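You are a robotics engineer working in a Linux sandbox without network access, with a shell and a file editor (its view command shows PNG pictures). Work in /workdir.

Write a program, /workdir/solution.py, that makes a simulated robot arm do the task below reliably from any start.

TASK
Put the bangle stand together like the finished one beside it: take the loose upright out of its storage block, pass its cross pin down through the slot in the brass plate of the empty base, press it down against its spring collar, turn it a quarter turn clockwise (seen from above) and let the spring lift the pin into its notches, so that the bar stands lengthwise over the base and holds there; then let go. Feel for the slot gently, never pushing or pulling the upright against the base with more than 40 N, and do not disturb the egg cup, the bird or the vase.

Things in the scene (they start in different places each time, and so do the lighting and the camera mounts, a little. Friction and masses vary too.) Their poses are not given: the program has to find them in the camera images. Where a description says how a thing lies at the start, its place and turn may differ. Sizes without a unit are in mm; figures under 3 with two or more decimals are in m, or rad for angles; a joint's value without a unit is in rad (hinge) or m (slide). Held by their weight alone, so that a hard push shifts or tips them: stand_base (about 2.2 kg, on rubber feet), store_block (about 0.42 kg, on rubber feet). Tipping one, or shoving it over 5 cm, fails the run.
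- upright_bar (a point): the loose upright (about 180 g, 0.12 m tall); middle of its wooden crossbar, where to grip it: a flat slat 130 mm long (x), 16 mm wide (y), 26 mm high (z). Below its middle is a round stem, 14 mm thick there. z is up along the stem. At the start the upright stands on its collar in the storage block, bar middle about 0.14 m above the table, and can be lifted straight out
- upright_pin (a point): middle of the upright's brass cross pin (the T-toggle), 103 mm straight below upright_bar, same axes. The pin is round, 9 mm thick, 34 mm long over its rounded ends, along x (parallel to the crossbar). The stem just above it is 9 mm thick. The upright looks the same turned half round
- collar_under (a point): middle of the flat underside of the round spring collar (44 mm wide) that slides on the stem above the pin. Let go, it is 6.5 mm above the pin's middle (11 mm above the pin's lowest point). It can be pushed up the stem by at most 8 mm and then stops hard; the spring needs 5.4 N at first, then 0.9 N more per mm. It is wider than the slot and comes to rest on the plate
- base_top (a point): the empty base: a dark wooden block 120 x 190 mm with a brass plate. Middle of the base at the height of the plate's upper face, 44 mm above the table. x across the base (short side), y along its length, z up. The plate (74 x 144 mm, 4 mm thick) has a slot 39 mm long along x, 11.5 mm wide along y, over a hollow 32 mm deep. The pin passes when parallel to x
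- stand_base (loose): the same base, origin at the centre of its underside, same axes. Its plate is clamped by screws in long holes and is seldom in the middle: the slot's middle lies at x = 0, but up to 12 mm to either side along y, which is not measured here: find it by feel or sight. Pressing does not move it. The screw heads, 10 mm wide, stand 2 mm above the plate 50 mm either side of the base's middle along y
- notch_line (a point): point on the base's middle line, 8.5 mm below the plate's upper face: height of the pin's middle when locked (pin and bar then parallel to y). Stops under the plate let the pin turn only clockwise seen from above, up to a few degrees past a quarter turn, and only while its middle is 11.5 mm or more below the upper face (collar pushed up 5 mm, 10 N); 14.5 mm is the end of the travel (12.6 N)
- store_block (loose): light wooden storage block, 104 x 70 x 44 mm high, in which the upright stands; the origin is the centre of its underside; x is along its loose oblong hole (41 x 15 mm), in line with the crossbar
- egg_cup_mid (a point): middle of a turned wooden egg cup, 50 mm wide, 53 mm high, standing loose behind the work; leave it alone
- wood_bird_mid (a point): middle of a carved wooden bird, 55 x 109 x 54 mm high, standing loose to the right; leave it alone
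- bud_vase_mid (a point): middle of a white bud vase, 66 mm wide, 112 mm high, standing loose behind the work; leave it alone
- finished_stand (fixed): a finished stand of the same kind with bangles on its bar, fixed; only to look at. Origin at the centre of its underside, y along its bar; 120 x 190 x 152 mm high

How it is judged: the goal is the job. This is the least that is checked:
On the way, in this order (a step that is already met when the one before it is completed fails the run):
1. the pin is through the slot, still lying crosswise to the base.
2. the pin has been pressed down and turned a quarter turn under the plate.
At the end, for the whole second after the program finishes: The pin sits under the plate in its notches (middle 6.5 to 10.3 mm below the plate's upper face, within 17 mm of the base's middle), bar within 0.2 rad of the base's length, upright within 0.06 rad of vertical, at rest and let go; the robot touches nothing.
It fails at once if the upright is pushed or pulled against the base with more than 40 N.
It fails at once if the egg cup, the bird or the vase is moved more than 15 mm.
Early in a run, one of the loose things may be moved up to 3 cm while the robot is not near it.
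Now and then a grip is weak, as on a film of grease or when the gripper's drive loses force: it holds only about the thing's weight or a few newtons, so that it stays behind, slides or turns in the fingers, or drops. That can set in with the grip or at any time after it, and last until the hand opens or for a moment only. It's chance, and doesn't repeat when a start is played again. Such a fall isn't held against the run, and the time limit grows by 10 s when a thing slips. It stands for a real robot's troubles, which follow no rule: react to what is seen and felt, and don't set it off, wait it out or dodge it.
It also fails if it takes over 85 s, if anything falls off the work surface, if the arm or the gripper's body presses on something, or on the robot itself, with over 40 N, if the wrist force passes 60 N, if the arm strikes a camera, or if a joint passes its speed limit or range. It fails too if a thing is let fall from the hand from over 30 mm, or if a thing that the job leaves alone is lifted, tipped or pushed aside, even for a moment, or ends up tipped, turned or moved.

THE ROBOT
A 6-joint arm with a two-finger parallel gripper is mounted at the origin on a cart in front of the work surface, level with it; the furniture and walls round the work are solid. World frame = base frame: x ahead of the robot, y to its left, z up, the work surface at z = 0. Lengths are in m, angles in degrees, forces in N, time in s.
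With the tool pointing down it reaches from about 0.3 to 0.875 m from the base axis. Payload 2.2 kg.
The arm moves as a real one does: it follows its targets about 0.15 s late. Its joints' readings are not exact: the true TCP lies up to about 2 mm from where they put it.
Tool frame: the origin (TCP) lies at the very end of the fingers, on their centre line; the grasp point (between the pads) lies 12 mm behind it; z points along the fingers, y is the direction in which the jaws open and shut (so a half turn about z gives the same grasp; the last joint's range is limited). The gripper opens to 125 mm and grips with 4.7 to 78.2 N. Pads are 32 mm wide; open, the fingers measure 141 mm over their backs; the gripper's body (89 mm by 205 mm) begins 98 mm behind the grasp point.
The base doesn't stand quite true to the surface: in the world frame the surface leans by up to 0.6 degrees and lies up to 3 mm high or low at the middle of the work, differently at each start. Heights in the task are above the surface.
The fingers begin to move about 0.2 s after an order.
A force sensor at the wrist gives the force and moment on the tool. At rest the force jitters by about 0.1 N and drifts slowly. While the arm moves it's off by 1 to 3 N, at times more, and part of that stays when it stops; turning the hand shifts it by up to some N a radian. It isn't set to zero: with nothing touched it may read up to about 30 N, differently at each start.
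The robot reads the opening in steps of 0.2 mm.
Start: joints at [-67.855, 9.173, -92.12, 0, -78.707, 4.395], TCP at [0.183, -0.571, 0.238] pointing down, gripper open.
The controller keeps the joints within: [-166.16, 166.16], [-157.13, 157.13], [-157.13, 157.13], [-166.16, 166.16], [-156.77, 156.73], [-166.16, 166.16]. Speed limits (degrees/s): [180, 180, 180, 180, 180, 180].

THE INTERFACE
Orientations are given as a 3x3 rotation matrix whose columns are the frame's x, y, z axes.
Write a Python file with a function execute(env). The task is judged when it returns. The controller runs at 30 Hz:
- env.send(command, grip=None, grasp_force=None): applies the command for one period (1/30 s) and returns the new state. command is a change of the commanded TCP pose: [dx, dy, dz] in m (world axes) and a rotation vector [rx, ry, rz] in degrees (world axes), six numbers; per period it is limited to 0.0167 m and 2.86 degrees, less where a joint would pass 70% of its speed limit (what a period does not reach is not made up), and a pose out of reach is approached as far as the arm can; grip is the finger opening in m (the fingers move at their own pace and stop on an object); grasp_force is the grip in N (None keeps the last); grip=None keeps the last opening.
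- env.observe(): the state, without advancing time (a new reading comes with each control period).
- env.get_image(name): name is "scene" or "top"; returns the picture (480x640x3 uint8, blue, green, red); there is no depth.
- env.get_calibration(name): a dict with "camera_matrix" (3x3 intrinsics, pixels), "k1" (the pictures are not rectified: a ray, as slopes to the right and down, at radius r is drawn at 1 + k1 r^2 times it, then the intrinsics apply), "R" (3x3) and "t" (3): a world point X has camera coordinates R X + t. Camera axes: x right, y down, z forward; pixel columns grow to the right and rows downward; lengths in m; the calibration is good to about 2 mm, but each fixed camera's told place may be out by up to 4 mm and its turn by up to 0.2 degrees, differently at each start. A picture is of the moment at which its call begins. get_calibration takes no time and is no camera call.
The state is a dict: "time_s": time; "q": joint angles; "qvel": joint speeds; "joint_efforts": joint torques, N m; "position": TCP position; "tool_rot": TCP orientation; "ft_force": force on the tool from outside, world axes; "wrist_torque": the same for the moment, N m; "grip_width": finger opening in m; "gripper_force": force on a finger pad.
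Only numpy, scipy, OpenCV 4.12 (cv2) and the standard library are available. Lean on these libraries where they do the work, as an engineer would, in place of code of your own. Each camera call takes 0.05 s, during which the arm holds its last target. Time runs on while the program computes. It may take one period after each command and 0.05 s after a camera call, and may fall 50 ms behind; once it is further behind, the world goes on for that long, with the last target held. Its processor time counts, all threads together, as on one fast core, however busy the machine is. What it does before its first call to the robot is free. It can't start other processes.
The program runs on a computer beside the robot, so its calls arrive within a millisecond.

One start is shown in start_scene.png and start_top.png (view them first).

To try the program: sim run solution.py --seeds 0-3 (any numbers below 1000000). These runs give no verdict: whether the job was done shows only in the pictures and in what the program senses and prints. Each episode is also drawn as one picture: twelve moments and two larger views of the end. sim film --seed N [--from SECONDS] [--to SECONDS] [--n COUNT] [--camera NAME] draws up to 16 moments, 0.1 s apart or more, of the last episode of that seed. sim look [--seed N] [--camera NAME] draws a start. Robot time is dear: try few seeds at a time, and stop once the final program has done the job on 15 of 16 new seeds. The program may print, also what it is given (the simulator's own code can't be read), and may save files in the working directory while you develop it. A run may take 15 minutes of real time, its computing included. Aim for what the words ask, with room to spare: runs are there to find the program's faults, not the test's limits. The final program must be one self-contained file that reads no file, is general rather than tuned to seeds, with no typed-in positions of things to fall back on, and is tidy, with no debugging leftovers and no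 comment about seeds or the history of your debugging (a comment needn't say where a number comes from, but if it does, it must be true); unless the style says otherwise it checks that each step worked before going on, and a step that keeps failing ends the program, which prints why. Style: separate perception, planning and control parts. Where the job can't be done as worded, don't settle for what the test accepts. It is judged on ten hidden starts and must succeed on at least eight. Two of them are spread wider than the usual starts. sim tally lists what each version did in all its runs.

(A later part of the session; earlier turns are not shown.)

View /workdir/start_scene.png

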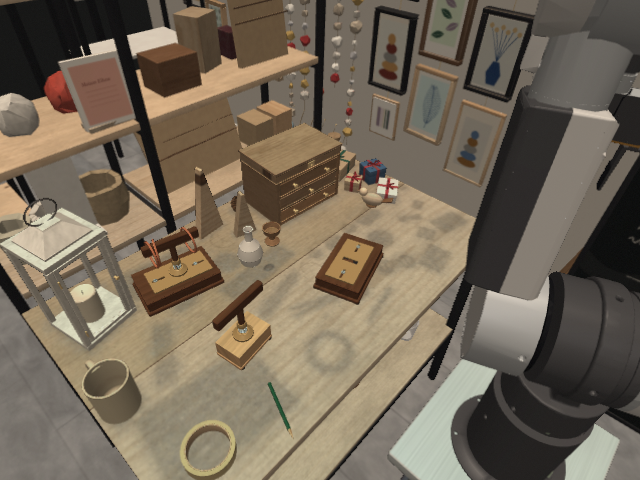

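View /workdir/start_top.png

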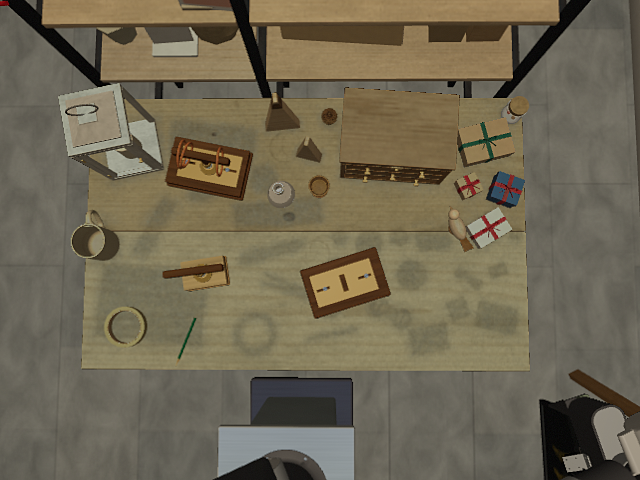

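```bash
cd /workdir; sed '/^if __name__/,$d' perc0.py > t1.py; cat >> t1.py <<'E'
import pickle
def execute(env):
    log=[];pics=[]
    st=env.observe(); S={'st':st,'p':np.array([0.183,-0.571,0.238]),'yaw':-72.25,'tag':''}
    S['p']=np.array([0.18377,-0.57103,0.23828])
    def step(p,yaw,**k):
        d=p-S['p']; S['st']=env.send([*d,0,0,yaw-S['yaw']],**k); S['p']=p.copy(); S['yaw']=yaw
        log.append(dict(S['st'],cmd=p.copy(),cyaw=yaw,tag=S['tag']))
    def move(p,yaw,T,**k):
        p0,y0=S['p'].copy(),S['yaw']; n=int(T*30); p=np.array(p,float)
        for i in range(1,n+1):
            s=i/n; s=s*s*s*(10-15*s+6*s*s); step(p0+(p-p0)*s,y0+(yaw-y0)*s,**k)
    def hold(T,**k):
        for i in range(int(T*30)): step(S['p'],S['yaw'],**k)
    def snap():
        for n in('top','scene'): pics.append((n,env.observe(),env.get_image(n),env.get_calibration(n),S['tag']))
    snap()
    V=[View(p[2],p[3]) for p in pics]
    m,p,yaw=match(V[0],PLATE_Z,plate_shape,.1); P=fit(V[:1],pose(p,yaw=yaw),plate_edges,[0,1,3])[0]; P2=fit(V[1:],P,plate_edges,[0,1,3])[0]
    m,p,yaw=match(V[0],BAR_Z+.005,bar_shape,.09); U=fit(V[:1],pose(p-[0,0,.005],yaw=yaw),upright_edges,[0,1,3])[0]; U2=fit(V[1:],U,upright_edges,[0,1,3])[0]
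    u=(U[:3,3]+U2[:3,3])/2; pl=(P[:3,3]+P2[:3,3])/2
    uy=np.degrees(np.arctan2(U[1,0],U[0,0]))%180-180; py=(np.degrees(np.arctan2(P[1,0],P[0,0]))+90)%180-90
    print(u,uy,pl,py)
    S['tag']='go'; move([.4,-.35,.25],uy,1.5,grip=.06); move(u+[0,0,.06],uy,2); hold(.7); snap()
    S['tag']='down'; move(u+[0,0,-.015],uy,1.2); hold(.7); snap()
    S['tag']='close'; hold(1.5,grip=0.,grasp_force=50); snap()
    S['tag']='lift'; move(u+[0,0,.03],uy,1); hold(.7); snap()
    ax=np.array([-np.sin(np.radians(py)),np.cos(np.radians(py)),0])
    q=np.r_[pl[:2],u[2]+.02]
    S['tag']='over'; move(q,uy,1.6); hold(.7); snap()
    S['tag']='turn'; move(q,py,2.2); hold(.7); snap()
    S['tag']='stairs'
    for a in range(3):
        for sg in (1,-1,-1,1):
            for i in range(20): step(S['p']+np.eye(3)[a]*sg*.0002,py)
    S['tag']='side'; move(q+ax*.018,py,.7); hold(.5); f0=S['st']['ft_force'].copy()
    S['tag']='touch'
    while S['st']['ft_force'][2]-f0[2]<5 and S['p'][2]>u[2]-.025: step(S['p']-[0,0,.0003],py)
    hold(.7); snap()
    S['tag']='slide'
    for i in range(110):
        f=S['st']['ft_force']-f0
        step(S['p']-ax*.00025+[0,0,np.clip((f[2]-4)*.00005,-.0005,.0005)],py)
        if abs(f@ax)>8: break
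    hold(.5); snap()
    pickle.dump((log,pics),open('/workdir/data/t1.pkl','wb'))
E
sim run t1.py --seeds 0; cat > pl.py <<'E'
import pickle,numpy as np,cv2
np.set_printoptions(precision=2,suppress=True,linewidth=200)
log,pics=pickle.load(open('data/t1.pkl','rb'))
for i,l in enumerate(log):
    if i%(3 if l['tag'] in('touch','slide','close') else 5)==0: 
        R=l['tool_rot'];print('%.2f %6s'%(l['time_s'],l['tag']),l['cmd']*1e3,(l['position']-l['cmd'])*1e3,'yaw err %.2f'%(np.degrees(np.arctan2(R[1,0],R[0,0]))-l['cyaw']),np.degrees(R[:2,2]),l['ft_force']-log[0]['ft_force'],(l['wrist_torque']-log[0]['wrist_torque'])*10,'%.1f %.0f'%(l['grip_width']*1e3,l['gripper_force']))
E
python3 pl.py; python3 -c "import matplotlib"
```

```text
seed 0: ran (33.99 s, 0.46 s of it while the program computed)
  peaks (forces smoothed over 0.04 s; joint_speed as a share of its limit): {'wrist_N': 5.75, 'joint_speed': 0.3}
  printed:
    [ 0.624957   -0.10408708  0.1405    ] -59.06485671186621 [0.51155632 0.21623061 0.044     ] 4.672903135503631
seed 0 drawn, picture: /workdir/pics/film_9_0.png
1 run
0.59     go [ 183.79 -571.01  238.28] [-1.96  4.8  -5.44] yaw err -0.03 [-0.1   0.61] [0. 0. 0.] [0. 0. 0.] 125.1 0
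0.76     go [ 187.93 -566.78  238.51] [-6.03  0.59 -5.3 ] yaw err -0.29 [-0.1   0.57] [-0.76 -0.55  0.07] [-0.23  0.4  -0.16] 125.1 0
0.93     go [ 204.91 -549.43  239.43] [-15.98 -13.27  -2.01] yaw err -0.97 [-0.05  0.18] [-0.93 -1.47 -0.34] [-1.02  0.69  0.03] 90.6 0
1.09     go [ 236.5  -517.13  241.14] [-26.79 -25.78  -1.68] yaw err -1.65 [-0.02  0.1 ] [-1.04 -0.84  0.07] [-0.66  0.76 -0.04] 61.5 0
1.26     go [ 278.41 -474.29  243.41] [-34.71 -34.79  -1.6 ] yaw err -2.13 [0.01 0.04] [-1.68 -0.42 -0.24] [-0.46  0.71  0.06] 60.1 0
1.43     go [ 322.91 -428.8   245.82] [-36.06 -38.03  -1.19] yaw err -2.22 [ 0.12 -0.1 ] [-0.34 -0.9  -2.15] [-0.14  0.22 -0.03] 60.1 0
1.59     go [ 361.49 -389.36  247.91] [-31.2  -32.98  -0.69] yaw err -1.86 [ 0.16 -0.1 ] [-1.14  1.68  0.88] [ 0.65 -0.1  -0.06] 60.1 0
1.76     go [ 387.48 -362.8   249.32] [-21.   -22.06  -0.1 ] yaw err -1.15 [ 0.19 -0.09] [-0.8   1.49 -0.88] [ 0.83 -0.31 -0.09] 60.1 0
1.93     go [ 398.68 -351.35  249.93] [-9.36 -9.07  0.08] yaw err -0.37 [ 0.17 -0.05] [0.7  1.26 0.2 ] [ 0.73 -0.37 -0.05] 60.1 0
2.09     go [ 400.01 -349.99  250.  ] [-2.77 -0.9  -0.05] yaw err 0.00 [0.06 0.02] [-0.96  0.54 -0.14] [ 0.49  0.09 -0.02] 60.1 0
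2.26     go [ 401.93 -347.89  249.58] [-3.46 -2.65  0.42] yaw err -0.08 [ 0.   -0.01] [-1.56 -0.03  0.03] [-0.2   0.7  -0.04] 60.1 0
2.42     go [ 410.33 -338.71  247.73] [-8.77 -8.37  1.67] yaw err -0.14 [-0.06  0.02] [-1.95 -0.32 -0.42] [-0.44  0.97 -0.14] 60.1 0
2.59     go [ 427.42 -320.03  243.97] [-14.98 -16.05   3.85] yaw err -0.12 [-0.02 -0.01] [-2.62 -0.84  0.36] [-0.57  0.91 -0.09] 60.1 0
2.76     go [ 452.9  -292.17  238.36] [-21.31 -23.3    5.23] yaw err -0.05 [-0.   -0.02] [-0.71  0.95 -0.85] [-0.61  0.67 -0.13] 60.1 0
2.92     go [ 484.69 -257.42  231.36] [-27.27 -28.62   5.4 ] yaw err -0.01 [-0.1   0.04] [-0.31 -0.69 -0.03] [-0.4   0.74  0.01] 60.1 0
3.09     go [ 519.5  -219.36  223.7 ] [-29.74 -31.51   6.01] yaw err 0.03 [-0.1   0.03] [-1.23  1.98  0.74] [-0.23  0.66 -0.1 ] 60.1 0
3.26     go [ 553.55 -182.15  216.21] [-29.27 -30.81   5.68] yaw err 0.08 [-0.13  0.04] [-0.41  0.23  0.38] [-0.    0.27 -0.01] 60.1 0
3.42     go [ 583.16 -149.78  209.7 ] [-25.86 -26.63   4.51] yaw err 0.13 [-0.16  0.04] [-2.03  0.26  0.98] [ 0.31  0.11 -0.14] 60.1 0
3.59     go [ 605.45 -125.41  204.79] [-20.08 -19.74   2.7 ] yaw err 0.16 [-0.2   0.04] [-1.55  0.95 -0.01] [ 0.51 -0.12 -0.14] 60.1 0
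3.76     go [ 618.97 -110.63  201.82] [-12.87 -12.04   1.21] yaw err 0.14 [-0.17  0.03] [-0.49  0.36  0.54] [ 0.68 -0.17 -0.06] 60.1 0
3.92     go [ 624.36 -104.74  200.63] [-5.96 -5.49  0.64] yaw err 0.05 [-0.07  0.01] [-1.31  0.76 -0.4 ] [ 0.42  0.06 -0.06] 60.1 0
4.09     go [ 624.96 -104.09  200.5 ] [-2.05 -1.72  0.27] yaw err -0.01 [-0.03  0.  ] [-1.21  0.25  0.03] [0.17 0.05 0.03] 60.1 0
4.26     go [ 624.96 -104.09  200.5 ] [-1.21 -1.15  0.44] yaw err -0.05 [ 0.   -0.01] [-1.22 -0.1   0.09] [ 0.02  0.34 -0.01] 60.1 0
4.42     go [ 624.96 -104.09  200.5 ] [-1.02 -0.9   0.39] yaw err -0.04 [ 0.   -0.01] [-1.55  0.09 -0.05] [-0.02  0.3   0.04] 60.1 0
4.59     go [ 624.96 -104.09  200.5 ] [-0.9  -0.64  0.28] yaw err -0.02 [ 0.   -0.01] [-1.27  0.09 -0.15] [ 0.16  0.33 -0.13] 60.1 0
4.76     go [ 624.96 -104.09  200.5 ] [-0.87 -0.51  0.23] yaw err -0.00 [-0.   -0.01] [-1.49  0.01 -0.08] [-0.01  0.47  0.02] 60.1 0
5.03   down [ 624.96 -104.09  198.89] [-0.72 -0.45  1.8 ] yaw err 0.00 [ 0.01 -0.01] [-1.56  0.06 -0.05] [-0.02  0.57  0.01] 60.1 0
5.19   down [ 624.96 -104.09  190.38] [ 1.05 -0.67  8.9 ] yaw err 0.00 [ 0.23 -0.04] [-1.43 -0.8   0.76] [-0.16  0.05 -0.03] 60.1 0
5.36   down [ 624.96 -104.09  174.5 ] [ 0.1  -0.55 13.7 ] yaw err 0.00 [ 0.1  -0.02] [-1.56  0.24  0.83] [-0.05  0.44 -0.1 ] 60.1 0
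5.53   down [ 624.96 -104.09  155.25] [-0.65 -0.5  15.58] yaw err 0.00 [ 0.   -0.01] [-1.61 -0.3   1.12] [-0.02  0.43 -0.04] 60.1 0
5.69   down [ 624.96 -104.09  138.29] [-1.05 -0.45 13.5 ] yaw err 0.00 [-0.06 -0.  ] [-1.08  0.18  1.01] [-0.06  0.37 -0.13] 60.1 0
5.86   down [ 624.96 -104.09  128.16] [-1.21 -0.43  8.12] yaw err 0.00 [-0.07  0.  ] [-1.38 -0.34 -0.3 ] [ 0.02  0.33 -0.09] 60.1 0
6.03   down [ 624.96 -104.09  125.52] [-1.04 -0.45  2.56] yaw err 0.01 [-0.04 -0.01] [-1.39  0.34  0.06] [-0.01  0.45 -0.03] 60.1 0
6.19   down [ 624.96 -104.09  125.5 ] [-0.54 -0.5   0.91] yaw err 0.01 [ 0.03 -0.01] [-1.45  0.03 -0.14] [-0.03  0.44 -0.07] 60.1 0
6.36   down [ 624.96 -104.09  125.5 ] [-0.49 -0.51  0.72] yaw err 0.00 [ 0.05 -0.01] [-1.37  0.08 -0.11] [0.08 0.38 0.03] 60.1 0
6.53   down [ 624.96 -104.09  125.5 ] [-0.69 -0.47  0.42] yaw err 0.01 [ 0.02 -0.01] [-1.54  0.03 -0.06] [-0.03  0.4  -0.01] 60.1 0
6.69   down [ 624.96 -104.09  125.5 ] [-0.76 -0.5   0.31] yaw err 0.00 [ 0.01 -0.01] [-1.34  0.16  0.19] [ 0.1   0.35 -0.04] 60.1 0
6.89  close [ 624.96 -104.09  125.5 ] [-0.8  -0.39  0.24] yaw err -0.00 [0. 0.] [-1.36  0.    0.37] [0.02 0.31 0.  ] 60.1 0
6.99  close [ 624.96 -104.09  125.5 ] [-0.81 -0.39  0.22] yaw err -0.01 [0. 0.] [-1.24  0.23  0.15] [-0.02  0.41 -0.01] 60.1 0
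7.09  close [ 624.96 -104.09  125.5 ] [-0.82 -0.37  0.2 ] yaw err -0.00 [0. 0.] [-1.59  0.31  0.03] [ 0.09  0.35 -0.06] 56.9 0
7.19  close [ 624.96 -104.09  125.5 ] [-0.81 -0.39  0.21] yaw err -0.00 [0. 0.] [-1.35  0.16  0.18] [ 0.07  0.26 -0.12] 34.5 0
7.29  close [ 624.96 -104.09  125.5 ] [-0.8  -0.33  0.14] yaw err 0.00 [0. 0.] [-1.99 -0.5  -1.43] [-1.22  0.86 -0.  ] 15.8 50
7.39  close [ 624.96 -104.09  125.5 ] [-0.74 -0.3   0.09] yaw err -0.00 [0.01 0.01] [-1.27  0.11  0.27] [-0.42 -0.25  0.02] 15.8 50
7.49  close [ 624.96 -104.09  125.5 ] [-0.74 -0.31  0.06] yaw err -0.01 [0.01 0.02] [-1.28  0.02 -0.18] [ 0.38 -0.58 -0.06] 15.8 50
7.59  close [ 624.96 -104.09  125.5 ] [-0.7  -0.32  0.11] yaw err -0.01 [0.02 0.02] [-1.08  0.1  -0.73] [ 0.38 -0.6   0.  ] 15.8 50
7.69  close [ 624.96 -104.09  125.5 ] [-0.74 -0.29  0.08] yaw err -0.01 [0.02 0.01] [-0.93  0.22 -0.64] [ 0.05 -0.57 -0.07] 15.8 50
7.79  close [ 624.96 -104.09  125.5 ] [-0.75 -0.25  0.07] yaw err -0.01 [0.01 0.02] [-1.03  0.14 -0.88] [ 0.17 -0.64 -0.08] 15.8 50
7.89  close [ 624.96 -104.09  125.5 ] [-0.73 -0.29  0.1 ] yaw err -0.01 [0.02 0.02] [-0.99  0.08 -0.69] [ 0.3  -0.7  -0.05] 15.8 50
7.99  close [ 624.96 -104.09  125.5 ] [-0.73 -0.31  0.07] yaw err -0.01 [0.02 0.02] [-1.1   0.   -0.75] [ 0.26 -0.62 -0.1 ] 15.8 50
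8.09  close [ 624.96 -104.09  125.5 ] [-0.72 -0.29  0.09] yaw err -0.01 [0.02 0.01] [-1.08  0.21 -0.67] [ 0.07 -0.6  -0.06] 15.8 50
8.19  close [ 624.96 -104.09  125.5 ] [-0.71 -0.27  0.08] yaw err -0.01 [0.02 0.02] [-1.    0.17 -0.54] [ 0.16 -0.62 -0.11] 15.8 50
8.29  close [ 624.96 -104.09  125.5 ] [-0.71 -0.3   0.1 ] yaw err -0.01 [0.02 0.02] [-1.05  0.18 -0.8 ] [ 0.19 -0.67 -0.1 ] 15.8 50
8.56   lift [ 624.96 -104.09  125.89] [-0.72 -0.27 -0.31] yaw err -0.01 [0.02 0.02] [-0.94  0.19 -0.59] [ 0.1  -0.73  0.03] 15.8 50
8.72   lift [ 624.96 -104.09  130.98] [-0.85 -0.28 -5.37] yaw err -0.01 [-0.    0.02] [ 0.25 -0.05 -1.35] [-0.29 -2.37 -0.18] 15.8 50
8.89   lift [ 624.96 -104.09  142.44] [ -2.75   0.42 -12.06] yaw err -0.03 [-0.24  0.1 ] [-0.88  0.32 -3.93] [ 2.81 -3.71 -0.31] 15.8 50
9.06   lift [ 624.96 -104.09  156.22] [ -1.57   0.05 -11.43] yaw err -0.01 [-0.1   0.06] [-2.06 -0.16 -2.01] [ 0.36 -0.06 -0.03] 15.8 50
9.22   lift [ 624.96 -104.09  166.6 ] [-0.75 -0.15 -7.99] yaw err -0.01 [0.02 0.03] [-1.75 -0.04 -2.68] [ 0.2   0.36 -0.06] 15.8 50
9.39   lift [ 624.96 -104.09  170.38] [-0.56 -0.32 -2.78] yaw err -0.00 [0.05 0.01] [-1.91  0.01 -1.53] [ 0.02  0.35 -0.12] 15.8 50
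9.56   lift [ 624.96 -104.09  170.5 ] [-0.93 -0.29 -0.44] yaw err -0.00 [-0.01  0.01] [-1.19  0.15 -2.13] [-0.05  0.41 -0.07] 15.8 50
9.72   lift [ 624.96 -104.09  170.5 ] [-1.13 -0.27 -0.31] yaw err -0.01 [-0.05  0.02] [-1.58 -0.01 -2.44] [-0.11  0.21 -0.01] 15.8 50
9.89   lift [ 624.96 -104.09  170.5 ] [-1.01 -0.41 -0.08] yaw err -0.00 [-0.03  0.  ] [-1.71 -0.17 -2.27] [-0.02  0.42 -0.05] 15.8 50
10.06   lift [ 624.96 -104.09  170.5 ] [-0.86 -0.42  0.16] yaw err 0.00 [-0.01 -0.  ] [-1.21  0.13 -2.07] [ 0.04  0.48 -0.08] 15.8 50
10.32   over [ 624.88 -103.87  170.49] [-0.77 -0.65  0.18] yaw err -0.00 [-0. -0.] [-1.5   0.01 -2.  ] [-0.03  0.34 -0.11] 15.8 50
10.49   over [622.16 -96.2  170.25] [ 2.14 -7.53  1.13] yaw err -0.04 [ 0.06 -0.02] [-1.14 -1.11 -2.34] [-0.8   0.21 -0.1 ] 15.8 50
10.66   over [613.22 -70.93 169.46] [  6.74 -21.79   1.81] yaw err -0.11 [ 0.01 -0.04] [-0.12 -2.33 -1.55] [-1.59 -0.26 -0.04] 15.8 50
10.82   over [597.55 -26.67 168.08] [ 11.9  -36.46   1.79] yaw err -0.08 [-0.01 -0.04] [-1.31 -2.92 -2.66] [-1.32 -0.09 -0.15] 15.8 50
10.99   over [577.08  31.16 166.28] [ 16.3  -47.26   2.72] yaw err -0.04 [ 0.03 -0.03] [-1.38 -1.25 -2.53] [-0.81 -0.03 -0.06] 15.8 50
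11.16   over [555.11  93.22 164.34] [ 17.82 -50.55   3.27] yaw err 0.03 [ 0.07 -0.01] [-2.82  1.15 -2.85] [-0.14  0.38 -0.06] 15.8 50
11.32   over [535.36 149.   162.6 ] [ 16.04 -45.34   3.42] yaw err 0.13 [0.09 0.01] [-3.56 -0.35 -1.79] [0.66 0.56 0.01] 15.8 50
11.49   over [520.94 189.72 161.33] [ 11.34 -32.94   3.06] yaw err 0.24 [0.1  0.04] [-2.08  1.76 -4.97] [ 1.41  0.73 -0.08] 15.8 50
11.66   over [513.38 211.09 160.66] [  5.23 -17.06   2.46] yaw err 0.30 [0.1  0.05] [-1.54  0.37 -1.31] [ 1.6   0.92 -0.06] 15.8 50
11.82   over [511.57 216.2  160.5 ] [ 0.67 -4.3   2.13] yaw err 0.23 [0.14 0.07] [-2.31  0.76 -1.48] [ 1.38  0.39 -0.04] 15.8 50
11.99   over [511.56 216.23 160.5 ] [-1.04 -1.64  0.35] yaw err 0.01 [-0.01 -0.03] [-1.22  0.18 -1.97] [ 0.05  0.27 -0.11] 15.8 50
12.16   over [511.56 216.23 160.5 ] [-1.16 -1.69 -0.29] yaw err -0.07 [-0.05 -0.05] [-1.28  0.26 -2.25] [ 0.15  0.13 -0.03] 15.8 50
12.32   over [511.56 216.23 160.5 ] [-1.03 -1.31 -0.15] yaw err -0.05 [-0.04 -0.04] [-1.46  0.35 -2.15] [ 0.1   0.34 -0.06] 15.8 50
12.49   over [511.56 216.23 160.5 ] [-0.72 -0.75  0.16] yaw err -0.01 [ 0.01 -0.02] [-1.4   0.34 -1.97] [ 0.05  0.28 -0.02] 15.8 50
12.76   turn [511.56 216.23 160.5 ] [-0.8  -0.44  0.2 ] yaw err -0.06 [ 0.01 -0.  ] [-1.37  0.04 -2.01] [ 0.2   0.19 -0.2 ] 15.8 50
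12.93   turn [511.56 216.23 160.5 ] [-0.76 -0.41  0.24] yaw err -0.73 [0.01 0.  ] [-1.37 -0.07 -2.19] [ 0.07  0.3  -0.1 ] 15.8 50
13.09   turn [511.56 216.23 160.5 ] [-0.74 -0.4   0.2 ] yaw err -2.05 [0.01 0.  ] [-1.27  0.3  -2.13] [ 0.06  0.25 -0.09] 15.8 50
13.26   turn [511.56 216.23 160.5 ] [-0.77 -0.39  0.18] yaw err -3.70 [ 0. -0.] [-2.04  0.24 -2.1 ] [-0.08  0.54 -0.15] 15.8 50
13.43   turn [511.56 216.23 160.5 ] [-0.75 -0.4   0.17] yaw err -5.33 [0.01 0.  ] [-2.31  0.53 -1.49] [-0.13  0.57 -0.22] 15.8 50
13.59   turn [511.56 216.23 160.5 ] [-0.78 -0.41  0.15] yaw err -6.60 [ 0. -0.] [-3.17 -0.43 -2.87] [-0.43  0.72 -0.18] 15.8 50
13.76   turn [511.56 216.23 160.5 ] [-0.77 -0.42  0.15] yaw err -7.32 [ 0. -0.] [-4.25 -0.9  -1.94] [-0.69  1.03 -0.14] 15.8 50
13.93   turn [511.56 216.23 160.5 ] [-0.78 -0.41  0.14] yaw err -7.40 [ 0. -0.] [-5.66 -2.11 -1.85] [-0.87  1.21 -0.14] 15.8 50
14.09   turn [511.56 216.23 160.5 ] [-0.77 -0.39  0.16] yaw err -6.80 [ 0.01 -0.  ] [-6.86 -1.65 -1.31] [-1.4   1.26 -0.11] 15.8 50
14.26   turn [511.56 216.23 160.5 ] [-0.8  -0.4   0.13] yaw err -5.63 [ 0. -0.] [-6.55 -3.07 -2.72] [-1.53  1.33 -0.12] 15.8 50
14.43   turn [511.56 216.23 160.5 ] [-0.79 -0.39  0.15] yaw err -4.06 [ 0. -0.] [-7.31 -3.32 -2.44] [-1.83  1.4  -0.25] 15.8 50
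14.59   turn [511.56 216.23 160.5 ] [-0.76 -0.41  0.17] yaw err -2.36 [ 0. -0.] [-7.18 -3.55 -2.33] [-2.11  1.41 -0.23] 15.8 50
14.76   turn [511.56 216.23 160.5 ] [-0.77 -0.36  0.15] yaw err -0.91 [0. 0.] [-7.51 -4.03 -2.06] [-2.04  1.38 -0.22] 15.8 50
14.93   turn [511.56 216.23 160.5 ] [-0.79 -0.42  0.14] yaw err -0.16 [ 0. -0.] [-7.34 -4.34 -2.31] [-2.21  1.4  -0.19] 15.8 50
15.09   turn [511.56 216.23 160.5 ] [-0.78 -0.39  0.14] yaw err -0.02 [ 0. -0.] [-7.59 -4.08 -2.03] [-2.14  1.36 -0.27] 15.8 50
15.26   turn [511.56 216.23 160.5 ] [-0.78 -0.4   0.14] yaw err 0.00 [ 0. -0.] [-7.6  -4.19 -2.1 ] [-2.2   1.39 -0.37] 15.8 50
15.43   turn [511.56 216.23 160.5 ] [-0.83 -0.31  0.14] yaw err -0.00 [-0.    0.01] [-7.43 -4.18 -2.  ] [-2.12  1.44 -0.25] 15.8 50
15.69 stairs [511.76 216.23 160.5 ] [-1.03 -0.34  0.13] yaw err -0.00 [-0.    0.01] [-7.63 -4.26 -2.22] [-2.06  1.39 -0.28] 15.8 50
15.86 stairs [512.76 216.23 160.5 ] [-1.57 -0.05  0.4 ] yaw err 0.02 [0.03 0.03] [-7.44 -4.05 -2.14] [-2.12  1.25 -0.19] 15.8 50
16.02 stairs [513.76 216.23 160.5 ] [-1.75  0.35  0.31] yaw err 0.07 [0.03 0.03] [-7.49 -4.36 -2.09] [-2.15  1.46 -0.24] 15.8 50
16.19 stairs [514.76 216.23 160.5 ] [-1.82  0.61  0.2 ] yaw err 0.09 [0.03 0.03] [-7.29 -4.02 -2.25] [-1.94  1.47 -0.29] 15.8 50
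16.36 stairs [515.36 216.23 160.5 ] [-1.19  0.17  0.17] yaw err 0.04 [0.03 0.03] [-7.43 -4.32 -2.1 ] [-2.01  1.58 -0.23] 15.8 50
16.52 stairs [514.36 216.23 160.5 ] [ 0.13 -0.05  0.16] yaw err 0.02 [0.02 0.02] [-7.66 -3.85 -1.96] [-2.04  1.53 -0.21] 15.8 50
16.69 stairs [513.36 216.23 160.5 ] [ 1.11 -0.07  0.61] yaw err 0.00 [0.06 0.04] [-7.79 -3.65 -2.15] [-2.06  1.21 -0.34] 15.8 50
16.86 stairs [512.36 216.23 160.5 ] [ 0.76 -0.81  0.48] yaw err -0.06 [0.02 0.02] [-7.35 -4.28 -2.09] [-2.06  1.4  -0.25] 15.8 50
17.02 stairs [511.36 216.23 160.5 ] [ 0.37 -0.98  0.3 ] yaw err -0.07 [-0.    0.01] [-7.61 -4.15 -1.87] [-1.98  1.4  -0.23] 15.8 50
17.19 stairs [510.36 216.23 160.5 ] [ 0.05 -0.68  0.28] yaw err -0.03 [-0.01  0.  ] [-7.4  -4.23 -2.02] [-2.02  1.34 -0.16] 15.8 50
17.36 stairs [509.36 216.23 160.5 ] [-0.15 -0.5   0.22] yaw err -0.01 [-0.03 -0.  ] [-7.65 -4.37 -2.21] [-2.02  1.42 -0.37] 15.8 50
17.52 stairs [508.36 216.23 160.5 ] [-0.26 -0.48  0.22] yaw err -0.00 [-0.04 -0.01] [-7.55 -3.96 -2.44] [-2.26  1.31 -0.31] 15.8 50
17.69 stairs [507.76 216.23 160.5 ] [-0.75 -0.49  0.19] yaw err 0.00 [-0.05 -0.01] [-7.74 -4.14 -2.44] [-2.21  1.34 -0.34] 15.8 50
17.86 stairs [508.76 216.23 160.5 ] [-1.98 -0.51  0.24] yaw err 0.00 [-0.04 -0.01] [-7.31 -3.94 -2.45] [-2.25  1.21 -0.37] 15.8 50
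18.02 stairs [509.76 216.23 160.5 ] [-2.9  -0.43 -0.2 ] yaw err 0.01 [-0.07 -0.02] [-7.67 -4.17 -2.24] [-2.19  1.46 -0.33] 15.8 50
18.19 stairs [510.76 216.23 160.5 ] [-2.6   0.24 -0.11] yaw err 0.08 [-0.04 -0.01] [-7.83 -4.36 -2.24] [-1.83  1.47 -0.22] 15.8 50
18.36 stairs [511.56 216.43 160.5 ] [-1.81 -0.2   0.08] yaw err 0.05 [-0.01 -0.01] [-7.5  -4.22 -1.74] [-2.23  1.45 -0.25] 15.8 50
18.52 stairs [511.56 217.43 160.5 ] [-0.96 -1.1   0.08] yaw err 0.03 [-0. -0.] [-7.62 -4.16 -1.99] [-1.96  1.47 -0.26] 15.8 50
< truncated 20 characters > 218.43 160.5 ] [-0.5  -1.86  0.18] yaw err -0.05 [0.01 0.  ] [-7.7  -4.05 -2.21] [-2.04  1.51 -0.22] 15.8 50
18.86 stairs [511.56 219.43 160.5 ] [-0.36 -2.05  0.19] yaw err -0.08 [0.02 0.  ] [-7.54 -3.65 -2.23] [-2.07  1.39 -0.29] 15.8 50
19.02 stairs [511.56 220.03 160.5 ] [-0.51 -1.14  0.21] yaw err -0.03 [0.02 0.01] [-7.59 -4.38 -2.28] [-2.17  1.41 -0.25] 15.8 50
19.19 stairs [511.56 219.03 160.5 ] [-0.57  0.32  0.2 ] yaw err -0.01 [0.02 0.01] [-7.58 -4.2  -2.08] [-2.17  1.4  -0.36] 15.8 50
19.36 stairs [511.56 218.03 160.5 ] [-0.55  1.31  0.19] yaw err 0.05 [0.03 0.01] [-7.66 -4.28 -2.5 ] [-2.19  1.32 -0.29] 15.8 50
19.52 stairs [511.56 217.03 160.5 ] [-0.11  1.73  0.7 ] yaw err 0.08 [0.08 0.03] [-7.12 -4.34 -2.04] [-2.01  1.02 -0.31] 15.8 50
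19.69 stairs [511.56 216.03 160.5 ] [-0.52  0.98  0.44] yaw err 0.03 [0.04 0.01] [-7.55 -4.19 -2.33] [-2.29  1.44 -0.28] 15.8 50
19.86 stairs [511.56 215.03 160.5 ] [-0.63  0.57  0.32] yaw err 0.01 [0.02 0.01] [-7.58 -4.22 -2.11] [-2.    1.51 -0.23] 15.8 50
20.02 stairs [511.56 214.03 160.5 ] [-0.72  0.44  0.25] yaw err -0.00 [0.01 0.  ] [-7.61 -4.01 -2.01] [-2.13  1.35 -0.13] 15.8 50
20.19 stairs [511.56 213.03 160.5 ] [-0.8   0.39  0.24] yaw err -0.00 [ 0. -0.] [-7.41 -3.98 -1.82] [-2.09  1.31 -0.2 ] 15.8 50
20.36 stairs [511.56 212.43 160.5 ] [-0.85 -0.01  0.23] yaw err 0.00 [-0. -0.] [-7.72 -3.99 -2.16] [-2.08  1.33 -0.23] 15.8 50
20.52 stairs [511.56 213.43 160.5 ] [-0.84 -1.3   0.23] yaw err -0.01 [-0. -0.] [-7.41 -3.98 -2.01] [-1.88  1.32 -0.32] 15.8 50
20.69 stairs [511.56 214.43 160.5 ] [-0.85 -2.32  0.23] yaw err -0.07 [-0.   -0.01] [-7.19 -4.07 -2.02] [-2.18  1.43 -0.28] 15.8 50
20.86 stairs [511.56 215.43 160.5 ] [-1.38 -2.43 -0.24] yaw err -0.06 [-0.05 -0.03] [-7.49 -4.42 -2.03] [-2.23  1.52 -0.17] 15.8 50
21.02 stairs [511.56 216.23 160.7 ] [-1.04 -1.52 -0.26] yaw err -0.03 [-0.02 -0.01] [-7.63 -3.9  -2.05] [-1.92  1.25 -0.35] 15.8 50
21.19 stairs [511.56 216.23 161.7 ] [-0.7  -0.49 -0.71] yaw err 0.00 [0.02 0.01] [-7.21 -4.11 -1.85] [-2.03  1.14 -0.4 ] 15.8 50
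21.36 stairs [511.56 216.23 162.7 ] [-0.88 -0.52 -1.08] yaw err 0.00 [-0.03 -0.02] [-7.57 -4.01 -1.89] [-2.07  1.42 -0.21] 15.8 50
21.52 stairs [511.56 216.23 163.7 ] [-1.05 -0.58 -1.35] yaw err 0.00 [-0.06 -0.04] [-7.79 -3.78 -2.28] [-2.11  1.43 -0.29] 15.8 50
21.69 stairs [511.56 216.23 164.3 ] [-0.83 -0.48 -0.46] yaw err -0.00 [-0.02 -0.01] [-7.66 -3.92 -1.99] [-1.98  1.42 -0.33] 15.8 50
21.86 stairs [511.56 216.23 163.3 ] [-0.8  -0.43  0.98] yaw err -0.00 [-0. -0.] [-7.32 -4.18 -2.1 ] [-1.95  1.36 -0.33] 15.8 50
22.02 stairs [511.56 216.23 162.3 ] [-0.74 -0.41  2.04] yaw err 0.00 [ 0.01 -0.  ] [-7.42 -3.89 -2.03] [-1.98  1.38 -0.2 ] 15.8 50
22.19 stairs [511.56 216.23 161.3 ] [0.23 0.07 2.83] yaw err 0.00 [0.13 0.06] [-7.14 -3.7  -1.95] [-1.79  1.   -0.21] 15.8 50
22.36 stairs [511.56 216.23 160.3 ] [-0.62 -0.37  1.6 ] yaw err -0.00 [0.02 0.01] [-7.73 -3.68 -2.19] [-2.16  1.4  -0.15] 15.8 50
22.52 stairs [511.56 216.23 159.3 ] [-0.72 -0.4   1.25] yaw err 0.00 [0.01 0.  ] [-7.47 -3.89 -2.07] [-1.99  1.43 -0.35] 15.8 50
22.69 stairs [511.56 216.23 158.3 ] [-0.78 -0.45  1.11] yaw err 0.00 [ 0. -0.] [-7.58 -4.15 -1.86] [-2.11  1.35 -0.27] 15.8 50
22.86 stairs [511.56 216.23 157.3 ] [-0.79 -0.46  1.06] yaw err 0.00 [ 0. -0.] [-7.12 -3.79 -2.19] [-2.07  1.42 -0.3 ] 15.8 50
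23.02 stairs [511.56 216.23 156.7 ] [-0.78 -0.41  0.66] yaw err 0.00 [ 0.01 -0.  ] [-7.7  -3.95 -2.02] [-2.06  1.32 -0.32] 15.8 50
23.19 stairs [511.56 216.23 157.7 ] [-0.81 -0.44 -0.64] yaw err 0.00 [ 0. -0.] [-7.69 -4.16 -1.94] [-2.02  1.37 -0.24] 15.8 50
23.36 stairs [511.56 216.23 158.7 ] [-0.88 -0.47 -1.7 ] yaw err 0.00 [-0.01 -0.01] [-7.5  -4.02 -2.01] [-2.07  1.44 -0.2 ] 15.8 50
23.52 stairs [511.56 216.23 159.7 ] [-1.77 -0.95 -2.29] yaw err 0.00 [-0.12 -0.06] [-7.61 -3.83 -2.4 ] [-2.12  1.56 -0.23] 15.8 50
23.69   side [511.55 216.25 160.5 ] [-1.05 -0.59 -0.99] yaw err 0.00 [-0.02 -0.02] [-8.24 -4.28 -1.9 ] [-2.2   1.31 -0.28] 15.8 50
23.86   side [511.34 218.83 160.5 ] [-0.68 -2.74 -0.01] yaw err -0.01 [ 0.   -0.01] [-7.33 -4.19 -2.25] [-2.33  1.36 -0.25] 15.8 50
24.02   side [510.76 226.   160.5 ] [ 0.   -5.99  1.09] yaw err -0.02 [0.09 0.04] [-7.68 -3.71 -2.22] [-2.37  1.16 -0.32] 15.8 50
24.19   side [510.22 232.53 160.5 ] [-0.35 -5.41  0.54] yaw err 0.02 [0.03 0.02] [-7.71 -4.02 -2.03] [-1.97  1.5  -0.27] 15.8 50
24.36   side [510.09 234.17 160.5 ] [-0.76 -1.59  0.24] yaw err 0.05 [0.01 0.01] [-7.89 -3.81 -2.02] [-1.65  1.44 -0.26] 15.8 50
24.52   side [510.09 234.17 160.5 ] [-0.88 -0.58  0.16] yaw err 0.01 [-0.01 -0.01] [-7.62 -4.25 -1.91] [-2.04  1.33 -0.26] 15.8 50
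24.69   side [510.09 234.17 160.5 ] [-0.79 -0.53  0.26] yaw err -0.00 [ 0. -0.] [-7.61 -4.11 -2.03] [-2.05  1.4  -0.25] 15.8 50
24.86   side [510.09 234.17 160.5 ] [-0.84 -0.54  0.2 ] yaw err -0.01 [-0.   -0.01] [-7.39 -4.07 -2.02] [-1.99  1.41 -0.15] 15.8 50
24.89  touch [510.09 234.17 160.2 ] [-0.78 -0.53  0.55] yaw err -0.01 [ 0. -0.] [-7.52 -4.05 -2.08] [-2.02  1.45 -0.21] 15.8 50
24.99  touch [510.09 234.17 159.3 ] [-0.82 -0.55  1.32] yaw err -0.01 [-0.01 -0.01] [-7.8  -4.32 -1.94] [-1.92  1.32 -0.21] 15.8 50
25.09  touch [510.09 234.17 158.4 ] [-0.94 -0.61  1.84] yaw err -0.01 [-0.04 -0.03] [-7.53 -3.97 -2.3 ] [-2.07  1.39 -0.16] 15.8 50
25.19  touch [510.09 234.17 157.5 ] [-0.5  -0.37  2.27] yaw err -0.01 [-0. -0.] [-7.56 -4.33 -2.14] [-2.06  1.34 -0.24] 15.8 50
25.29  touch [510.09 234.17 156.6 ] [ 0.1  -0.06  2.59] yaw err -0.01 [0.08 0.04] [-7.24 -4.11 -1.7 ] [-1.99  1.1  -0.24] 15.8 50
25.39  touch [510.09 234.17 155.7 ] [-0.47 -0.24  2.01] yaw err -0.01 [0.02 0.02] [-7.75 -4.15 -2.21] [-2.12  1.52 -0.23] 15.8 50
25.49  touch [510.09 234.17 154.8 ] [-0.72 -0.37  1.66] yaw err -0.02 [-0.01  0.01] [-7.1  -3.82 -2.02] [-2.03  1.42 -0.32] 15.8 50
25.59  touch [510.09 234.17 153.9 ] [-0.73 -0.37  1.59] yaw err -0.01 [-0.    0.01] [-7.22 -4.22 -1.96] [-2.1   1.42 -0.26] 15.8 50
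25.69  touch [510.09 234.17 153.  ] [-0.78 -0.41  1.53] yaw err -0.01 [-0.    0.01] [-7.9  -4.16 -1.73] [-2.23  1.19 -0.14] 15.8 50
25.79  touch [510.09 234.17 152.1 ] [-0.87 -0.23  1.5 ] yaw err 0.00 [-0.    0.01] [-7.65 -3.98 -1.99] [-1.93  1.53 -0.18] 15.8 50
25.89  touch [510.09 234.17 151.2 ] [-0.88 -0.24  1.48] yaw err 0.01 [-0.    0.01] [-7.56 -3.86 -1.97] [-2.09  1.49 -0.3 ] 15.8 50
25.99  touch [510.09 234.17 150.3 ] [-0.89 -0.26  1.45] yaw err 0.00 [-0.    0.01] [-7.77 -4.18 -1.81] [-2.09  1.48 -0.24] 15.8 50
26.09  touch [510.09 234.17 149.4 ] [-0.91 -0.27  1.45] yaw err 0.01 [-0.01  0.01] [-7.55 -4.27 -1.72] [-1.95  1.35 -0.36] 15.8 50
26.19  touch [510.09 234.17 148.5 ] [-0.9  -0.28  1.45] yaw err 0.01 [-0.01  0.01] [-7.86 -4.16 -2.29] [-2.14  1.34 -0.35] 15.8 50
26.29  touch [510.09 234.17 147.6 ] [-0.9  -0.26  1.45] yaw err 0.01 [-0.    0.01] [-7.55 -3.98 -2.26] [-2.17  1.43 -0.17] 15.8 50
26.39  touch [510.09 234.17 146.7 ] [-0.89 -0.25  1.43] yaw err 0.01 [-0.    0.01] [-7.31 -4.47 -1.85] [-2.1   1.4  -0.24] 15.8 50
26.49  touch [510.09 234.17 145.8 ] [-0.88 -0.28  1.45] yaw err 0.00 [-0.    0.01] [-7.46 -4.   -1.75] [-2.06  1.36 -0.24] 15.8 50
26.59  touch [510.09 234.17 144.9 ] [-0.89 -0.27  1.44] yaw err 0.01 [-0.    0.01] [-7.85 -4.24 -1.8 ] [-2.14  1.41 -0.3 ] 15.8 50
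26.69  touch [510.09 234.17 144.  ] [-0.9  -0.28  1.45] yaw err 0.01 [-0.    0.01] [-7.62 -3.85 -2.05] [-2.21  1.39 -0.25] 15.8 50
26.79  touch [510.09 234.17 143.1 ] [-0.89 -0.29  1.41] yaw err 0.00 [-0.    0.01] [-7.91 -4.1  -2.23] [-2.02  1.38 -0.26] 15.8 50
26.89  touch [510.09 234.17 142.2 ] [-0.89 -0.28  1.45] yaw err 0.01 [-0.    0.01] [-7.58 -3.85 -2.16] [-2.01  1.34 -0.26] 15.8 50
26.99  touch [510.09 234.17 141.3 ] [-0.91 -0.28  1.42] yaw err 0.01 [-0.01  0.01] [-7.86 -4.18 -2.08] [-2.1   1.29 -0.23] 15.8 50
27.09  touch [510.09 234.17 140.4 ] [-0.89 -0.27  1.45] yaw err 0.01 [-0.    0.01] [-7.2  -4.14 -2.2 ] [-2.09  1.42 -0.34] 15.8 50
27.19  touch [510.09 234.17 139.5 ] [-0.9  -0.27  1.44] yaw err 0.01 [-0.    0.01] [-7.74 -4.07 -1.69] [-2.16  1.19 -0.33] 15.8 50
27.29  touch [510.09 234.17 138.6 ] [-0.88 -0.28  1.45] yaw err 0.00 [-0.    0.01] [-7.31 -3.98 -2.33] [-2.01  1.39 -0.17] 15.8 50
27.39  touch [510.09 234.17 137.7 ] [-0.9  -0.28  1.42] yaw err 0.01 [-0.    0.01] [-7.55 -3.99 -2.37] [-2.02  1.33 -0.29] 15.8 50
27.49  touch [510.09 234.17 136.8 ] [-0.88 -0.29  1.52] yaw err 0.01 [-0.  0.] [-7.62 -3.89  1.06] [-1.73  2.27 -0.24] 15.8 50
27.59  touch [510.09 234.17 135.9 ] [-0.34 -0.07  2.34] yaw err 0.01 [0.06 0.03] [-7.82 -3.77  2.73] [-2.52  2.83 -0.35] 15.8 50
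27.69  touch [510.09 234.17 135.6 ] [0.31 0.07 2.42] yaw err 0.02 [0.14 0.04] [-7.66 -4.43  5.16] [-3.41  2.24 -0.24] 15.8 50
27.79  touch [510.09 234.17 135.6 ] [0.51 0.06 1.91] yaw err 0.02 [0.17 0.05] [-7.48 -4.22  5.82] [-3.31  1.25 -0.18] 15.8 50
27.89  touch [510.09 234.17 135.6 ] [0.48 0.07 1.75] yaw err 0.02 [0.17 0.05] [-7.6  -4.45  5.8 ] [-3.01  1.5  -0.32] 15.8 50
27.99  touch [510.09 234.17 135.6 ] [0.47 0.04 1.71] yaw err 0.03 [0.17 0.04] [-7.71 -4.34  5.87] [-3.04  1.74 -0.27] 15.8 50
28.09  touch [510.09 234.17 135.6 ] [0.47 0.06 1.72] yaw err 0.03 [0.17 0.04] [-7.71 -4.3   5.75] [-3.14  1.71 -0.22] 15.8 50
28.19  touch [510.09 234.17 135.6 ] [0.47 0.09 1.73] yaw err 0.02 [0.17 0.05] [-7.89 -4.41  6.01] [-3.12  1.78 -0.2 ] 15.8 50
28.29  touch [510.09 234.17 135.6 ] [0.49 0.08 1.73] yaw err 0.02 [0.17 0.05] [-7.68 -4.23  6.  ] [-3.13  1.67 -0.25] 15.8 50
28.49  slide [510.13 233.67 135.98] [0.42 0.58 1.33] yaw err 0.03 [0.17 0.04] [-7.69 -4.44  5.88] [-3.11  1.82 -0.39] 15.8 50
28.59  slide [510.19 232.92 136.57] [0.37 1.3  0.76] yaw err 0.03 [0.17 0.04] [-7.75 -4.36  5.86] [-3.11  1.72 -0.26] 15.8 50
28.69  slide [510.25 232.18 137.14] [0.35 1.95 0.19] yaw err 0.05 [0.16 0.05] [-7.85 -4.07  5.71] [-2.05  2.09 -0.29] 15.8 50
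28.79  slide [510.31 231.43 137.64] [ 0.31  2.34 -0.31] yaw err 0.06 [0.17 0.08] [-7.78 -3.3   4.13] [ 0.55  2.   -0.17] 15.8 50
28.89  slide [510.38 230.68 137.85] [ 0.1   2.17 -0.47] yaw err 0.07 [0.16 0.08] [-7.18 -3.24  2.24] [ 0.88  0.21 -0.13] 15.8 50
28.99  slide [510.44 229.93 137.86] [-0.67  1.27 -0.51] yaw err 0.04 [0.05 0.02] [-6.95 -3.49  1.47] [ 0.12  0.36 -0.16] 15.8 50
29.09  slide [510.5  229.19 137.76] [-1.07  0.77 -0.38] yaw err 0.02 [-0.01 -0.01] [-7.14 -3.65  0.57] [-0.3   0.8  -0.24] 15.8 50
29.19  slide [510.56 228.44 137.54] [-1.2   0.53 -0.15] yaw err 0.00 [-0.03 -0.02] [-7.62 -4.    0.3 ] [-0.46  1.27 -0.23] 15.8 50
29.29  slide [510.62 227.69 137.26] [-1.23  0.42  0.12] yaw err -0.00 [-0.04 -0.03] [-7.61 -3.85  0.1 ] [-0.48  1.4  -0.07] 15.8 50
29.39  slide [510.68 226.94 137.02] [-1.24  0.41  0.34] yaw err -0.00 [-0.05 -0.03] [-7.74 -3.4   0.2 ] [-0.24  1.43 -0.25] 15.8 50
29.49  slide [510.74 226.2  136.8 ] [-1.24  0.41  0.54] yaw err 0.00 [-0.05 -0.03] [-7.6  -3.15  0.79] [ 0.07  1.4  -0.34] 15.8 50
29.59  slide [510.8  225.45 136.63] [-1.24  0.44  0.68] yaw err 0.00 [-0.05 -0.03] [-7.93 -3.07  1.44] [ 0.58  1.37 -0.32] 15.8 50
29.69  slide [510.86 224.7  136.56] [-1.16  0.53  0.73] yaw err 0.00 [-0.04 -0.02] [-7.91 -3.2   2.11] [ 0.98  2.56 -0.24] 15.8 50
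29.79  slide [510.92 223.95 136.66] [-0.98  0.69  0.62] yaw err 0.00 [-0.01  0.  ] [-8.16 -2.63  3.  ] [ 1.52  2.96 -0.29] 15.8 50
29.89  slide [510.99 223.21 136.85] [-0.83  0.78  0.41] yaw err 0.00 [0.01 0.01] [-7.74 -2.79  3.16] [ 1.75  2.63 -0.2 ] 15.8 50
29.99  slide [511.05 222.46 137.01] [-0.74  0.74  0.25] yaw err 0.00 [0.02 0.01] [-7.64 -2.47  2.79] [ 1.71  1.83 -0.23] 15.8 50
30.09  slide [511.11 221.71 137.16] [-0.72  0.68  0.1 ] yaw err -0.00 [0.03 0.01] [-7.5  -3.14  2.83] [ 1.49  1.44 -0.27] 15.8 50
30.19  slide [511.17 220.96 137.28] [-0.75  0.66 -0.01] yaw err -0.00 [0.02 0.01] [-7.56 -3.17  2.59] [ 1.29  1.37 -0.29] 15.8 50
30.29  slide [511.23 220.22 137.33] [-0.8   0.6  -0.07] yaw err -0.00 [0.02 0.01] [-7.33 -2.91  1.97] [ 0.9   1.29 -0.2 ] 15.8 50
30.39  slide [511.29 219.47 137.3 ] [-0.83  0.59 -0.03] yaw err -0.00 [0.01 0.01] [-7.24 -3.19  1.55] [ 0.69  1.29 -0.26] 15.8 50
30.49  slide [511.35 218.72 137.22] [-0.86  0.58  0.05] yaw err -0.00 [0.01 0.  ] [-7.36 -3.04  1.59] [ 0.56  1.33 -0.21] 15.8 50
30.59  slide [511.41 217.97 137.16] [-0.9   0.59  0.1 ] yaw err -0.00 [0. 0.] [-7.2  -3.34  1.38] [ 0.52  1.4  -0.18] 15.8 50
30.69  slide [511.47 217.23 137.07] [-0.91  0.58  0.2 ] yaw err 0.00 [ 0. -0.] [-7.68 -3.27  1.61] [ 0.49  1.36 -0.31] 15.8 50
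30.79  slide [511.54 216.48 137.02] [-0.92  0.59  0.25] yaw err 0.00 [ 0. -0.] [-7.64 -2.95  1.74] [ 0.49  1.27 -0.24] 15.8 50
30.89  slide [511.6  215.73 136.98] [-0.93  0.58  0.3 ] yaw err 0.00 [-0. -0.] [-7.73 -3.25  1.83] [ 0.56  1.3  -0.25] 15.8 50
30.99  slide [511.66 214.98 136.98] [-0.95  0.59  0.27] yaw err 0.00 [-0.01 -0.01] [-7.58 -3.18  2.04] [ 0.61  1.29 -0.33] 15.8 50
31.09  slide [511.72 214.24 136.95] [-0.97  0.57  0.29] yaw err 0.00 [-0.01 -0.01] [-7.43 -3.38  1.7 ] [ 0.75  1.35 -0.33] 15.8 50
31.19  slide [511.78 213.49 136.93] [-0.98  0.58  0.33] yaw err 0.00 [-0.01 -0.01] [-7.47 -3.19  1.93] [ 0.66  1.38 -0.25] 15.8 50
31.29  slide [511.84 212.74 136.92] [-1.05  0.55  0.28] yaw err -0.00 [-0.02 -0.01] [-7.53 -2.83  1.69] [ 0.96  1.37 -0.19] 15.8 50
31.39  slide [511.9  211.99 136.91] [-1.06  0.55  0.3 ] yaw err 0.00 [-0.02 -0.01] [-7.72 -3.16  2.22] [ 1.    1.21 -0.23] 15.8 50
31.49  slide [511.96 211.25 136.96] [-1.06  0.52  0.25] yaw err -0.00 [-0.02 -0.01] [-7.75 -3.16  2.47] [ 0.95  1.35 -0.27] 15.8 50
31.59  slide [512.02 210.5  137.01] [-1.08  0.51  0.2 ] yaw err 0.00 [-0.02 -0.01] [-7.65 -3.1   2.21] [ 1.06  1.25 -0.29] 15.8 50
31.69  slide [512.09 209.75 137.06] [-1.03  0.57  0.16] yaw err 0.00 [-0.01 -0.01] [-7.82 -2.85  2.09] [ 1.1   1.77 -0.23] 15.8 50
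31.79  slide [512.15 209.   137.09] [-1.02  0.55  0.11] yaw err 0.00 [-0.01 -0.01] [-7.51 -2.99  1.83] [ 0.9   1.67 -0.21] 15.8 50
31.89  slide [512.21 208.26 137.08] [-1.01  0.54  0.11] yaw err -0.00 [-0.01 -0.01] [-7.57 -3.06  1.8 ] [ 0.88  1.51 -0.33] 15.8 50
31.99  slide [512.27 207.51 137.03] [-1.    0.56  0.17] yaw err 0.00 [-0.01 -0.01] [-7.38 -3.29  1.76] [ 0.62  1.5  -0.3 ] 15.8 50
32.09  slide [512.33 206.76 137.02] [-0.99  0.57  0.18] yaw err 0.00 [-0.01 -0.  ] [-7.5 -3.1  1.6] [ 0.64  1.47 -0.27] 15.8 50
32.19  slide [512.33 206.76 137.02] [-0.93 -0.14  0.16] yaw err -0.00 [-0.01 -0.01] [-7.61 -3.34  1.88] [ 0.46  1.48 -0.22] 15.8 50
32.29  slide [512.33 206.76 137.02] [-0.89 -0.4   0.17] yaw err -0.01 [-0.01 -0.  ] [-7.5  -3.27  1.68] [ 0.6   1.52 -0.08] 15.8 50
32.39  slide [512.33 206.76 137.02] [-0.87 -0.39  0.17] yaw err 0.00 [-0. -0.] [-7.6  -3.1   1.85] [ 0.74  1.5  -0.26] 15.8 50
32.49  slide [512.33 206.76 137.02] [-0.89 -0.41  0.18] yaw err 0.00 [-0.01 -0.  ] [-7.56 -3.13  1.66] [ 0.7   1.63 -0.3 ] 15.8 50
32.59  slide [512.33 206.76 137.02] [-0.87 -0.41  0.2 ] yaw err 0.00 [-0. -0.] [-7.72 -3.34  1.8 ] [ 0.72  1.72 -0.3 ] 15.8 50
Traceback (most recent call last):
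  File "<string>", line 1, in <module>
    import matplotlib
ModuleNotFoundError: No module named 'matplotlib'
```

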